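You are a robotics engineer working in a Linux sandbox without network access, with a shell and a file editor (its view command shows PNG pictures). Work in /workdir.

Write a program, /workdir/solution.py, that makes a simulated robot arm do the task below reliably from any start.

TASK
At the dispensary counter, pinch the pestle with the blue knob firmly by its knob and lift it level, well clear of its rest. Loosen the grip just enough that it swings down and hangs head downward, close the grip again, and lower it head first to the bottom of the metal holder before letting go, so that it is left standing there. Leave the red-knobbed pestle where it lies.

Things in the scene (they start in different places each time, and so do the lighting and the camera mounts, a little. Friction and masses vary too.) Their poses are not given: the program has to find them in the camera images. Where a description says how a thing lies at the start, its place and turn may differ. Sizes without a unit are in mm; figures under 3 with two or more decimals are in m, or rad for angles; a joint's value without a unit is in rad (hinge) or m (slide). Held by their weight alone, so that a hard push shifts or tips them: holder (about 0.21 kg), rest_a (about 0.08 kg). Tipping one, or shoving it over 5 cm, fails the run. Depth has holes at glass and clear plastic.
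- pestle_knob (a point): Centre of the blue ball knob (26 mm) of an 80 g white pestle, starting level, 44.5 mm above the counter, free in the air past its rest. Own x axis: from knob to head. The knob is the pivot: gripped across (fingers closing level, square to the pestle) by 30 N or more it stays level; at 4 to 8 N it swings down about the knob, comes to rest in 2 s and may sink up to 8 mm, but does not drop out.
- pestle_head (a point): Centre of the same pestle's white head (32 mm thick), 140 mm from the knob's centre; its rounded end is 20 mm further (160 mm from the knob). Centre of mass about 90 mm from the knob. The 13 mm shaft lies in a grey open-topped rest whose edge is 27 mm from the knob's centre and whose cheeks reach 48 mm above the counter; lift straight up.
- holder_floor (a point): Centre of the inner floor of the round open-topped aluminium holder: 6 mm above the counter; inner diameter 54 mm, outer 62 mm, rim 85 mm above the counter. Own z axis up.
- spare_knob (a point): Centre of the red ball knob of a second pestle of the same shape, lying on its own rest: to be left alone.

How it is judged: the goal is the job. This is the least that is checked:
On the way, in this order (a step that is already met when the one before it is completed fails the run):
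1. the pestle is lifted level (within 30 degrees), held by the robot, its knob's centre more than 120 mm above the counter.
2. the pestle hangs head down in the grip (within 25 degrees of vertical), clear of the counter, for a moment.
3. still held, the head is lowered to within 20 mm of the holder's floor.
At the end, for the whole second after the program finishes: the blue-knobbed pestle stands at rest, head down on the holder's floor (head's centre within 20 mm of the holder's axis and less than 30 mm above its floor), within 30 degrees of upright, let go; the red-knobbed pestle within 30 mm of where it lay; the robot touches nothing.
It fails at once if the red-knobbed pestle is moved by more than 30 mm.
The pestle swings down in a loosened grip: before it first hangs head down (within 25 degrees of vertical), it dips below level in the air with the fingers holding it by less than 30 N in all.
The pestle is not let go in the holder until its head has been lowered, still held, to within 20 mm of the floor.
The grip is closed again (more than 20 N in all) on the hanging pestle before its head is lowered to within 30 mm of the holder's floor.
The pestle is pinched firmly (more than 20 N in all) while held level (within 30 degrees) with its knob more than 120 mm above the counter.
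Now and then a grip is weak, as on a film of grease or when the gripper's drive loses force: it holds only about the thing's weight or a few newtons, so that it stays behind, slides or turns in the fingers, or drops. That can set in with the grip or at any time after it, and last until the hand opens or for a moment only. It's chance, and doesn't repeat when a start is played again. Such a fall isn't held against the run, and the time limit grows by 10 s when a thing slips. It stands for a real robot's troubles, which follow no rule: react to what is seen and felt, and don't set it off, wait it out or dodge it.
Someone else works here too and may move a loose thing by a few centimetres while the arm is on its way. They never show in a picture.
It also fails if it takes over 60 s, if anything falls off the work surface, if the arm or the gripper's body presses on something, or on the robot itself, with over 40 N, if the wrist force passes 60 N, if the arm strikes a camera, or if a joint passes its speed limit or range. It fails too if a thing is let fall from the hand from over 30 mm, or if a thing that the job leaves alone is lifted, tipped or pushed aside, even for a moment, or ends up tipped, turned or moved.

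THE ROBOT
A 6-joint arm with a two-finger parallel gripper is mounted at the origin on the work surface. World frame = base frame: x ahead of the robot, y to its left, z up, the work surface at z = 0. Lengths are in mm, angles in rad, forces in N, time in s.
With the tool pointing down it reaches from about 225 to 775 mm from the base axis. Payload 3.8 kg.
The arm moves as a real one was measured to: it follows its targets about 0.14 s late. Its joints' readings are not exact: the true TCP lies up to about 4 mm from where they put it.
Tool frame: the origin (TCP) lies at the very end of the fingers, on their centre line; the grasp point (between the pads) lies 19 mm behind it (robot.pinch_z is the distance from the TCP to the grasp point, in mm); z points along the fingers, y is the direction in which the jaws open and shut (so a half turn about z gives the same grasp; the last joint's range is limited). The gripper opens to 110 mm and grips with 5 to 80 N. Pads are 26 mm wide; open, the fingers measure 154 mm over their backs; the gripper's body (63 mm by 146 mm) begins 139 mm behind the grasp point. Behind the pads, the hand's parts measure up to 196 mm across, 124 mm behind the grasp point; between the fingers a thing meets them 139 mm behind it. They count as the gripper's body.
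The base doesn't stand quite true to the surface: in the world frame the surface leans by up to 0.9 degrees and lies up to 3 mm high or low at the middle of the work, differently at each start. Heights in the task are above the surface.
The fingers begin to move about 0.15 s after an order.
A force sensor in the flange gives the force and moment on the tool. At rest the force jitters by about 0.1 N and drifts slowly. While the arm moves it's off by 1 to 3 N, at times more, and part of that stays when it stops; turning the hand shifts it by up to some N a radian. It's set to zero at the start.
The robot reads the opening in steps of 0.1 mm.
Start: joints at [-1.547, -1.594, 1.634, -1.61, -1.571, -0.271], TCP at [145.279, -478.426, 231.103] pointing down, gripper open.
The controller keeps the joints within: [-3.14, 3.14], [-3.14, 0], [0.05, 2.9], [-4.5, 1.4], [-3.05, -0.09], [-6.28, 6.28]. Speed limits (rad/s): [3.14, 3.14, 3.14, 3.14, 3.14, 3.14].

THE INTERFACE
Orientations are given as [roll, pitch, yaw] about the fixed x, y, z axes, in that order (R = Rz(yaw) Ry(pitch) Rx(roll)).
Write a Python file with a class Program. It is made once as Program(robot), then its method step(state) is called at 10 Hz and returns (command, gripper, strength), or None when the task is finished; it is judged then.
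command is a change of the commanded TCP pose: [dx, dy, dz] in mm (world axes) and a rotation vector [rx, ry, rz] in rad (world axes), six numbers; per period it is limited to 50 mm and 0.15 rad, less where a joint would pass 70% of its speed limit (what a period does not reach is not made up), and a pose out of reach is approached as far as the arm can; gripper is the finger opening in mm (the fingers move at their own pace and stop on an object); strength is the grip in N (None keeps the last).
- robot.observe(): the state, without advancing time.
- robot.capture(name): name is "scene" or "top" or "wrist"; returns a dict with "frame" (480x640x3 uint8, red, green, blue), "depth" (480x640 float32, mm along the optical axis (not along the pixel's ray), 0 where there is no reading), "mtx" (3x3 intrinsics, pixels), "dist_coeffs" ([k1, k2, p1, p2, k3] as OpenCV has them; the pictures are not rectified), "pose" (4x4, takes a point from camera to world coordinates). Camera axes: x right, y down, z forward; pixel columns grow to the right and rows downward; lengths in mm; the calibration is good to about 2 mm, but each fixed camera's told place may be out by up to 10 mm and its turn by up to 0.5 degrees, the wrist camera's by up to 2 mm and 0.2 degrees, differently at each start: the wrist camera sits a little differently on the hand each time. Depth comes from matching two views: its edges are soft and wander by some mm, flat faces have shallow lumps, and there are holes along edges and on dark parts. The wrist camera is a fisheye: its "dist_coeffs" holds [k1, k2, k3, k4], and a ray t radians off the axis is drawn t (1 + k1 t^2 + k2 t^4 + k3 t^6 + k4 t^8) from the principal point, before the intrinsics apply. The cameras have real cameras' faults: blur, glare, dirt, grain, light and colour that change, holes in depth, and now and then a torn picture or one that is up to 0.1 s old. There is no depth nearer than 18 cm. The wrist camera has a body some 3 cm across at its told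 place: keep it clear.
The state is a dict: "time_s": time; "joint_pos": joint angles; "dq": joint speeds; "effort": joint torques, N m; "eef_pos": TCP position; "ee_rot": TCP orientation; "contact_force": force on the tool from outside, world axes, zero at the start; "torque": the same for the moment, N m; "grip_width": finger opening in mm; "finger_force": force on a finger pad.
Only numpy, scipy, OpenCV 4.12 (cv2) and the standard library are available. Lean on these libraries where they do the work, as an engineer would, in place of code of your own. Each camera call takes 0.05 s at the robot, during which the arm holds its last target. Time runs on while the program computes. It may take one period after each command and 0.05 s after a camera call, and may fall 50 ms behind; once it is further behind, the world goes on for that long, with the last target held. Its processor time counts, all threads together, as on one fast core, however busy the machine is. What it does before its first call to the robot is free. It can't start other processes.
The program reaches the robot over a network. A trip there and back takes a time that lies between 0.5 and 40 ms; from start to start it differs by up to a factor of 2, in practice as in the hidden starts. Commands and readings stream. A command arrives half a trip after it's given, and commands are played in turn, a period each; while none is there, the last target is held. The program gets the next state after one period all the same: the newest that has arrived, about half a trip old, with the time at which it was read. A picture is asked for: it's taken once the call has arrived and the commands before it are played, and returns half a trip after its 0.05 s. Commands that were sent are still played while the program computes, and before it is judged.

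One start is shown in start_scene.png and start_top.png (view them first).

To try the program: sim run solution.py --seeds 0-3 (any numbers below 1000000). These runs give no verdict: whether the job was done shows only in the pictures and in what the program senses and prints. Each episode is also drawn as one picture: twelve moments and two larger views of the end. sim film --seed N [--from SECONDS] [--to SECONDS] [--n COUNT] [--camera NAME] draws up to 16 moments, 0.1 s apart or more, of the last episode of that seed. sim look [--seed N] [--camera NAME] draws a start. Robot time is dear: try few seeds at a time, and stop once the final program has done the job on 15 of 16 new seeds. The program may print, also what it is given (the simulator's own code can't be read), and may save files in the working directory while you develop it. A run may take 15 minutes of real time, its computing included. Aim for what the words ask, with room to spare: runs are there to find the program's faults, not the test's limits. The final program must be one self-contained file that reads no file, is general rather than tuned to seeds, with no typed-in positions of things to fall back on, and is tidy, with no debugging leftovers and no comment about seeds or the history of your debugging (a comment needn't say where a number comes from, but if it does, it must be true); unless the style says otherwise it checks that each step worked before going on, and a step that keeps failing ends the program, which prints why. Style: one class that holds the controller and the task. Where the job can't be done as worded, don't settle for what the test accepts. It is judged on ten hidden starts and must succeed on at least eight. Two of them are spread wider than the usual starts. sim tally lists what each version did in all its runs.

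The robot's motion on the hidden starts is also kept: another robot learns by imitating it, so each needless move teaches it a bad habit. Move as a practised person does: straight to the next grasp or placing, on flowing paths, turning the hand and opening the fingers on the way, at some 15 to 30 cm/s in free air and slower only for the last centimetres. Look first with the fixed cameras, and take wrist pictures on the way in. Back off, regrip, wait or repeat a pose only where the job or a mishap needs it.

View /workdir/start_scene.png

View /workdir/start_top.png

```bash
cd /workdir; ls -la; sim --help; sim run --help; sim look --help; sim film --help; nproc; python3 -c "import cv2,scipy,numpy;print(cv2.__version__,scipy.__version__,numpy.__version__)"; python3 -c "import matplotlib"
```

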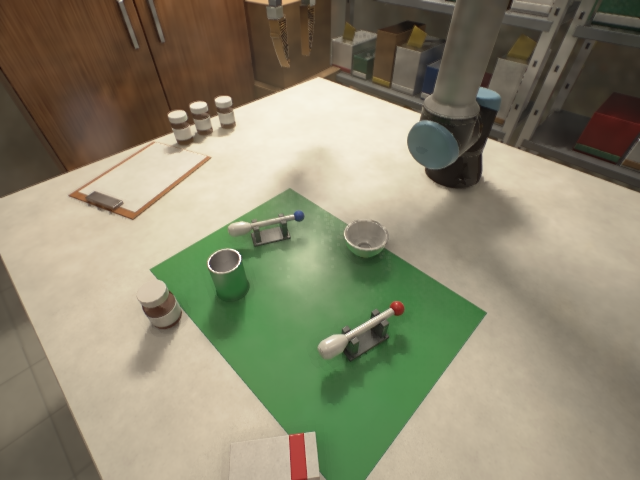

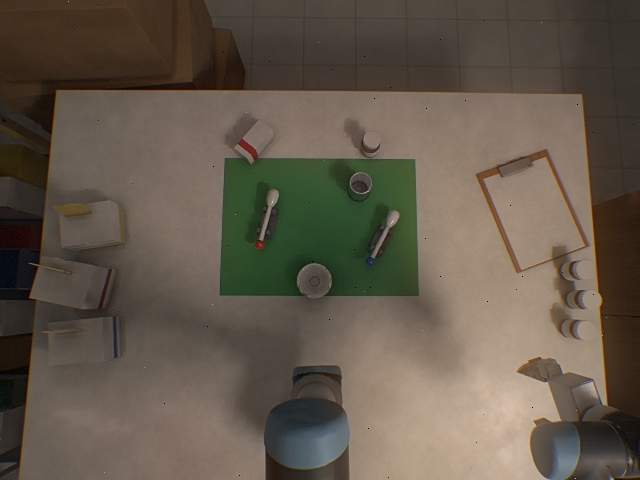

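```text
total 652
drwxr-xr-x  3 agent agent   4096 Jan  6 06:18 .
drwxr-xr-x 23 root  root    4096 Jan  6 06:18 ..
drwxr-xr-x  2 agent agent   4096 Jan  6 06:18 pics
-rw-r--r--  1 agent agent 304719 Jan  1  1970 start_scene.png
-rw-r--r--  1 agent agent 347748 Jan  1  1970 start_top.png
usage: sim [-h] {run,look,film,tally} ...

positional arguments:
  {run,look,film,tally}

options:
  -h, --help            show this help message and exit
usage: sim run [-h] [--seeds SEEDS] [--film] program

positional arguments:
  program

options:
  -h, --help     show this help message and exit
  --seeds SEEDS
  --film
usage: sim look [-h] [--seed SEED] [--camera CAMERA]

options:
  -h, --help       show this help message and exit
  --seed SEED
  --camera CAMERA
usage: sim film [-h] [--seed SEED] [--from START] [--to STOP] [--n N]
                [--camera CAMERA]

options:
  -h, --help       show this help message and exit
  --seed SEED
  --from START
  --to STOP
  --n N
  --camera CAMERA
4
4.12.0 1.16.1 2.3.5
Traceback (most recent call last):
  File "<string>", line 1, in <module>
    import matplotlib
ModuleNotFoundError: No module named 'matplotlib'
```

```bash
cd /workdir; mkdir -p data; cat > probe.py <<'E'
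import numpy as np, pickle, time, os
class Program:
    def __init__(s, robot):
        s.r=robot
    def step(s, st):
        d={'st':st,'pinch':s.r.pinch_z}
        for n in ('top','scene','wrist'):
            d[n]=[s.r.capture(n) for _ in range(2)]
        k=len(os.listdir('/workdir/data'))
        pickle.dump(d,open('/workdir/data/p%d.pkl'%k,'wb'))
        np.set_printoptions(precision=3,suppress=True)
        if k==0:
            print(st, dir(s.r))
        for n in ('top','scene','wrist'):
            c=d[n][0]
            if k==0: print(n,c['mtx'],c['dist_coeffs'],c['pose'],c.keys())
        return None
E
sim run probe.py --seeds 0-5; ls data pics; sim tally
```

```text
seed 0: ran (1.62 s)
  peaks (forces smoothed over 0.04 s; joint_speed as a share of its limit): {'wrist_N': 0.02, 'joint_speed': 0.0}
seed 1: ran (1.65 s)
  peaks (forces smoothed over 0.04 s; joint_speed as a share of its limit): {'wrist_N': 0.03, 'joint_speed': 0.0}
seed 2: ran (1.63 s)
  peaks (forces smoothed over 0.04 s; joint_speed as a share of its limit): {'wrist_N': 0.03, 'joint_speed': 0.0}
seed 3: ran (1.63 s)
  peaks (forces smoothed over 0.04 s; joint_speed as a share of its limit): {'wrist_N': 0.03, 'joint_speed': 0.0}
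  printed:
    {'time_s': 0.0, 'joint_pos': array([-1.547, -1.594,  1.634, -1.61 , -1.571, -0.271]), 'dq': array([ 0.   ,  0.001, -0.   ,  0.   , -0.   , -0.   ]), 'effort': array([ -0.409, -23.215, -24.569,  -2.812,  -0.019,  -0.004]), 'eef_pos': array([ 145.287, -478.427,  231.101]), 'ee_rot': array([3.142, 0.   , 1.866]), 'contact_force': array([0., 0., 0.]), 'torque': array([-0.006,  0.001,  0.005]), 'finger_force': 0.0, 'grip_width': 110.44800000000001} ['MotionError', '__class__', '__delattr__', '__dict__', '__dir__', '__doc__', '__eq__', '__format__', '__ge__', '__getattribute__', '__getstate__', '__gt__', '__hash__', '__init__', '__init_subclass__', '__le__', '__lt__', '__module__', '__ne__', '__new__', '__reduce__', '__reduce_ex__', '__repr__', '__setattr__', '__sizeof__', '__str__', '__subclasshook__', '__weakref__', 'capture', 'observe', 'pinch_z']
    top [[431.4     0.    329.147]
     [  0.    430.933 240.1  ]
     [  0.      0.      1.   ]] [-0.055  0.064  0.    -0.    -0.021] [[   0.024   -0.991    0.129  361.833]
     [  -1.      -0.022    0.012  -13.725]
     [  -0.009   -0.13    -0.992 1215.633]
     [   0.       0.       0.       1.   ]] dict_keys(['frame', 'depth', 'mtx', 'dist_coeffs', 'pose'])
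    scene [[332.178   0.    319.5  ]
     [  0.    332.178 239.5  ]
     [  0.      0.      1.   ]] [ 0.001 -0.     0.     0.     0.   ] [[ -0.684   0.554  -0.474 845.998]
     [  0.729   0.507  -0.46  285.632]
     [ -0.014  -0.66   -0.751 539.775]
     [  0.      0.      0.      1.   ]] dict_keys(['frame', 'depth', 'mtx', 'dist_coeffs', 'pose'])
    wrist [[299.944   0.    315.836]
     [  0.    299.948 250.448]
     [  0.      0.      1.   ]] [-0.023 -0.    -0.    -0.001] [[  -0.957   -0.283   -0.066  170.196]
     [  -0.291    0.931    0.219 -548.62 ]
     [  -0.       0.229   -0.973  453.523]
     [   0.       0.       0.       1.   ]] dict_keys(['frame', 'depth', 'mtx', 'dist_coeffs', 'pose'])
seed 4: ran (1.64 s)
  peaks (forces smoothed over 0.04 s; joint_speed as a share of its limit): {'wrist_N': 0.02, 'joint_speed': 0.0}
seed 5: ran (1.63 s)
  peaks (forces smoothed over 0.04 s; joint_speed as a share of its limit): {'wrist_N': 0.04, 'joint_speed': 0.0}
6 run
data:
p0.pkl
p1.pkl
p2.pkl
p3.pkl
p4.pkl
p5.pkl

pics:
version 1, probe.py: 6 runs, on seeds 0-5; peak wrist force 0 N, highest fall 0 mm, largest shift of a thing to be left alone 0 mm
The program as it stands hasn't run.
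```

```bash
cd /workdir; cat > v.py <<'E'
import pickle,cv2,numpy as np,glob
np.set_printoptions(precision=3,suppress=True)
D=[pickle.load(open(f,'rb')) for f in sorted(glob.glob('data/p*.pkl'))]
for n in ('top','scene'):
    ims=[d[n][0]['frame'][...,::-1] for d in D]
    cv2.imwrite(f'pics/{n}.png',np.vstack([np.hstack(ims[:3]),np.hstack(ims[3:6])]))
from scipy.spatial.transform import Rotation as R
for d in D:
    st=d['st'];T=np.eye(4);T[:3,:3]=R.from_euler('xyz',st['ee_rot']).as_matrix();T[:3,3]=st['eef_pos']
    print(d['pinch'],d['top'][0]['pose'][:3,3],d['scene'][0]['pose'][:3,3]);print(np.linalg.inv(T)@d['wrist'][0]['pose'])
cv2.imwrite('pics/w.png',np.hstack([d['wrist'][0]['frame'][...,::-1] for d in D[:2]]))
E
python3 v.py
```

View /workdir/pics/top.png

View /workdir/pics/scene.png

View /workdir/pics/w.png

```text
18.9 [ 361.833  -13.725 1215.633] [845.998 285.632 539.775]
[[  -0.001    0.973    0.229  -74.404]
 [  -1.      -0.001    0.       3.441]
 [   0.      -0.229    0.973 -222.421]
 [   0.       0.       0.       1.   ]]
18.9 [ 375.228  -29.021 1195.17 ] [835.598 288.463 557.756]
[[  -0.001    0.973    0.229  -74.406]
 [  -1.      -0.001    0.       3.451]
 [   0.      -0.229    0.973 -222.428]
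 [   0.       0.       0.       1.   ]]
18.9 [ 364.183   -4.611 1219.341] [852.056 296.91  537.942]
[[  -0.001    0.973    0.229  -74.405]
 [  -1.      -0.001    0.       3.437]
 [   0.      -0.229    0.973 -222.422]
 [   0.       0.       0.       1.   ]]
18.9 [ 367.517   -5.963 1212.373] [846.276 273.28  506.123]
[[  -0.001    0.973    0.229  -74.404]
 [  -1.      -0.001    0.       3.45 ]
 [   0.      -0.229    0.973 -222.421]
 [   0.       0.       0.       1.   ]]
18.9 [ 365.047  -17.429 1216.561] [855.899 313.25  538.311]
[[  -0.001    0.973    0.229  -74.405]
 [  -1.      -0.001    0.       3.443]
 [   0.      -0.229    0.973 -222.423]
 [   0.       0.       0.       1.   ]]
18.9 [ 364.827  -11.896 1200.2  ] [843.836 276.498 539.641]
[[  -0.001    0.973    0.229  -74.409]
 [  -1.      -0.001    0.       3.437]
 [   0.      -0.229    0.973 -222.416]
 [   0.       0.       0.       1.   ]]
```

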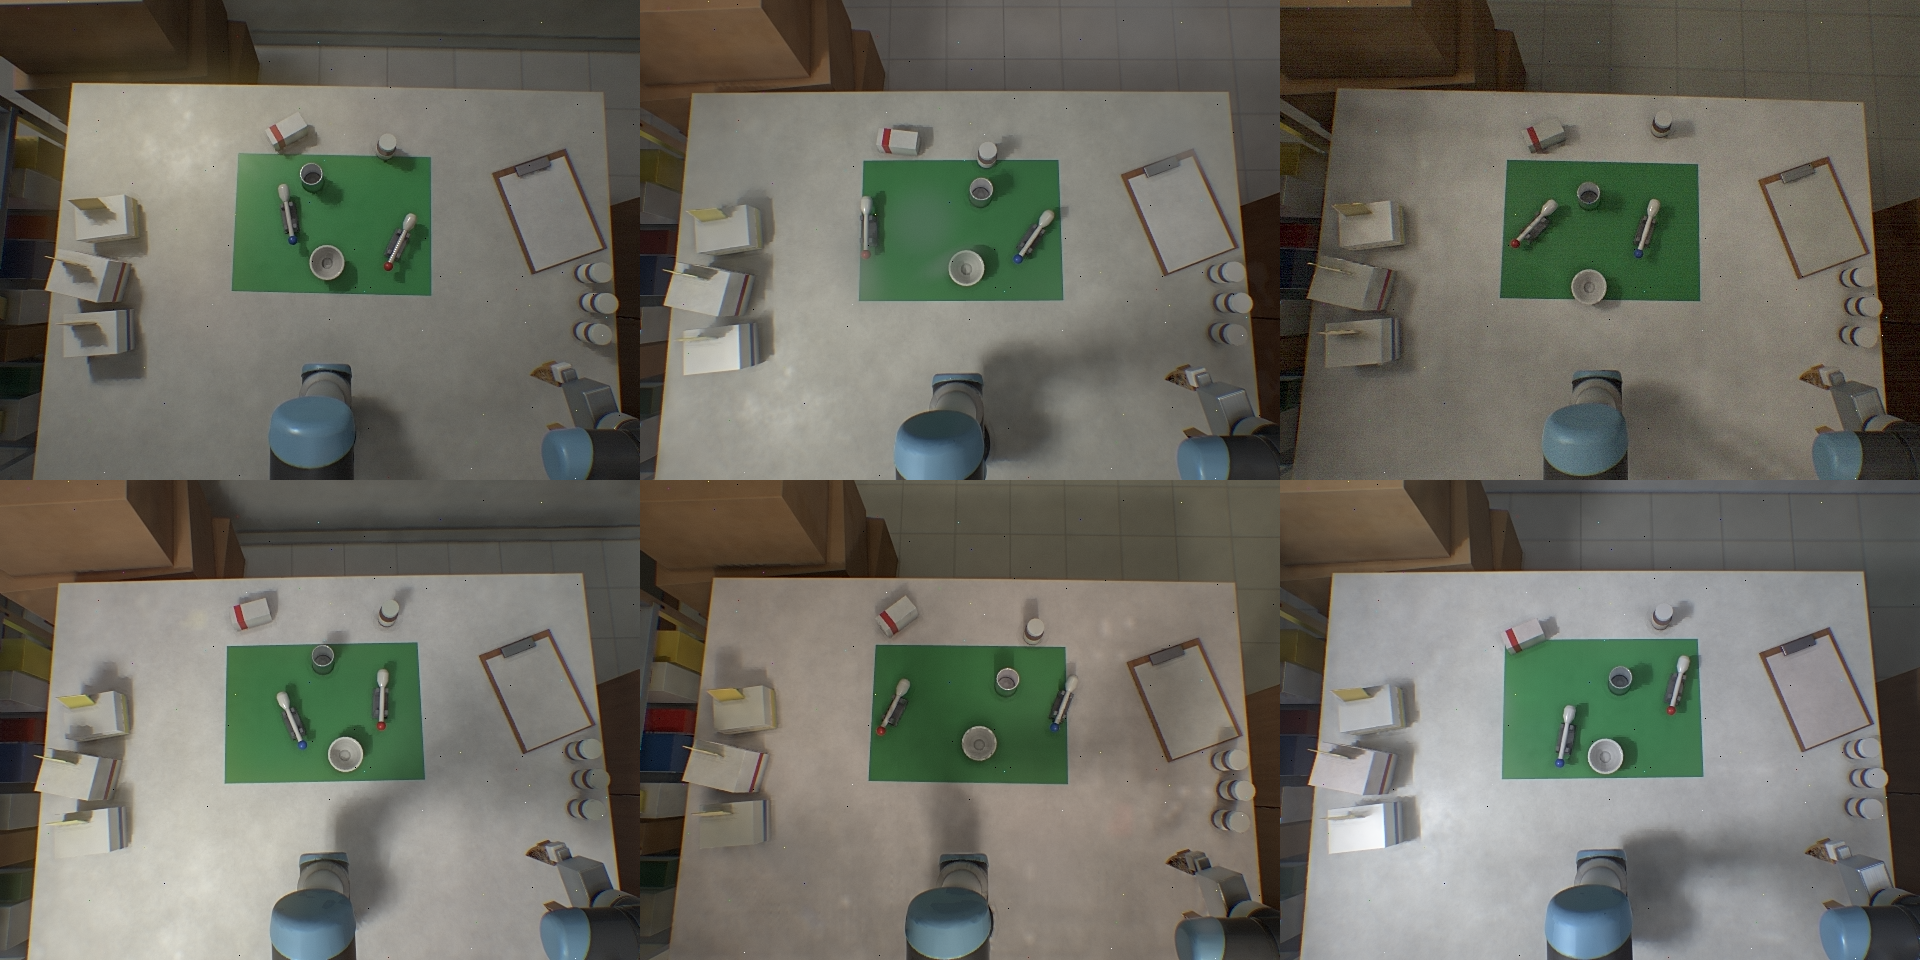

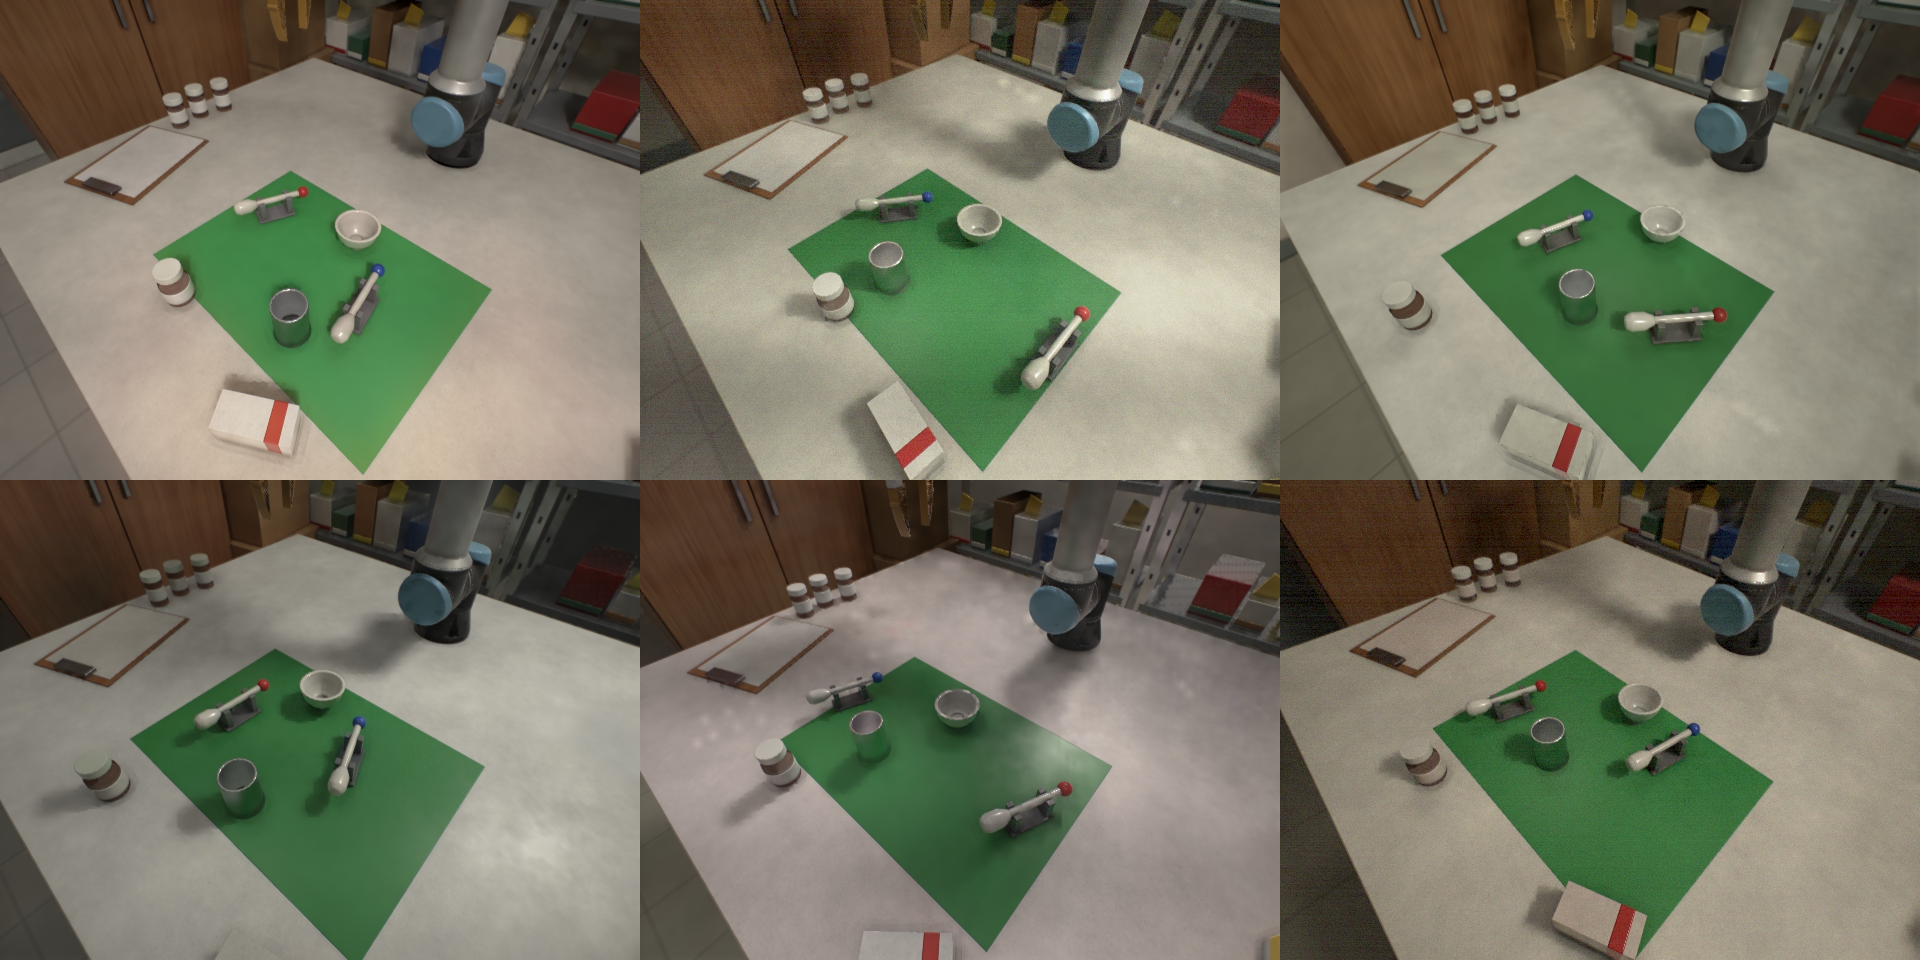

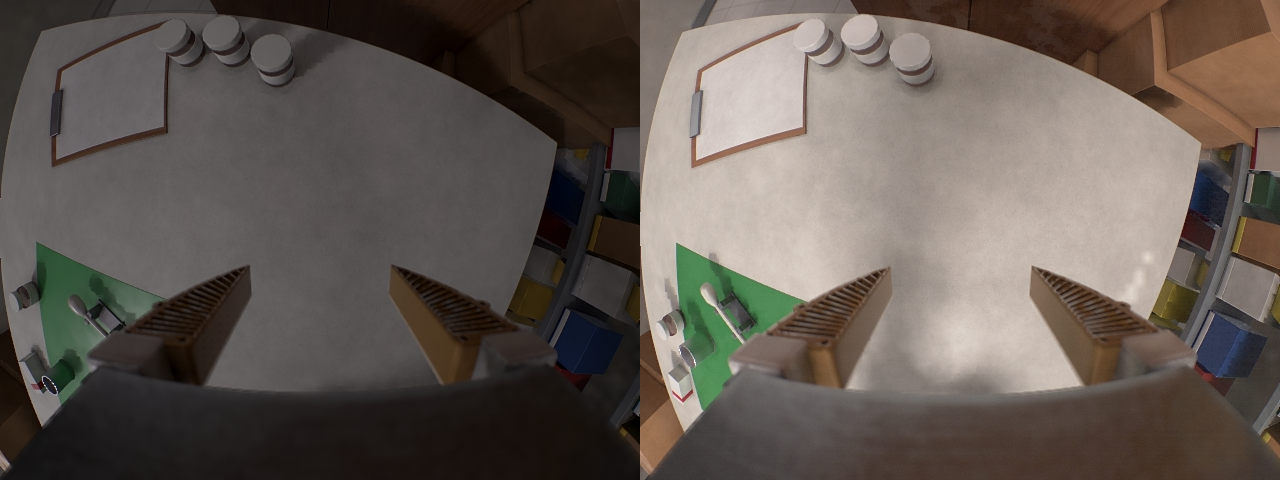

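```bash
cd /workdir; cat > v2.py <<'E'
import pickle,cv2,numpy as np,glob
D=[pickle.load(open(f,'rb')) for f in sorted(glob.glob('data/p*.pkl'))]
def cloud(c,fish=False):
    u,v=np.meshgrid(np.arange(640.),np.arange(480.));p=np.stack([u,v],-1).reshape(-1,1,2)
    n=(cv2.fisheye.undistortPoints(p,c['mtx'],np.array(c['dist_coeffs'])[:4]) if fish else cv2.undistortPoints(p,c['mtx'],np.array(c['dist_coeffs']))).reshape(480,640,2)
    P=np.dstack([n,np.ones((480,640))])*c['depth'][...,None]
    return P@c['pose'][:3,:3].T+c['pose'][:3,3]
def hm(c,fish=False):
    z=cloud(c,fish)[...,2]
    im=cv2.applyColorMap(np.clip((z+15)*2.2,0,255).astype(np.uint8),cv2.COLORMAP_TURBO);im[c['depth']==0]=0
    return im
if __name__=='__main__':
  rows=[]
  for d in D[:4]:
    a=d['top'][0];b=d['scene'][0]
    f=lambda im:cv2.resize(im[110:310,200:450],None,fx=2,fy=2,interpolation=0)
    g=lambda im:cv2.resize(im[150:420,150:500],(518,400),interpolation=0)
    rows.append(np.hstack([f(a['frame'][...,::-1]),f(hm(a)),g(b['frame'][...,::-1]),g(hm(b))]))
  cv2.imwrite('pics/d.png',np.vstack(rows))
E
python3 v2.py
```

View /workdir/pics/d.png

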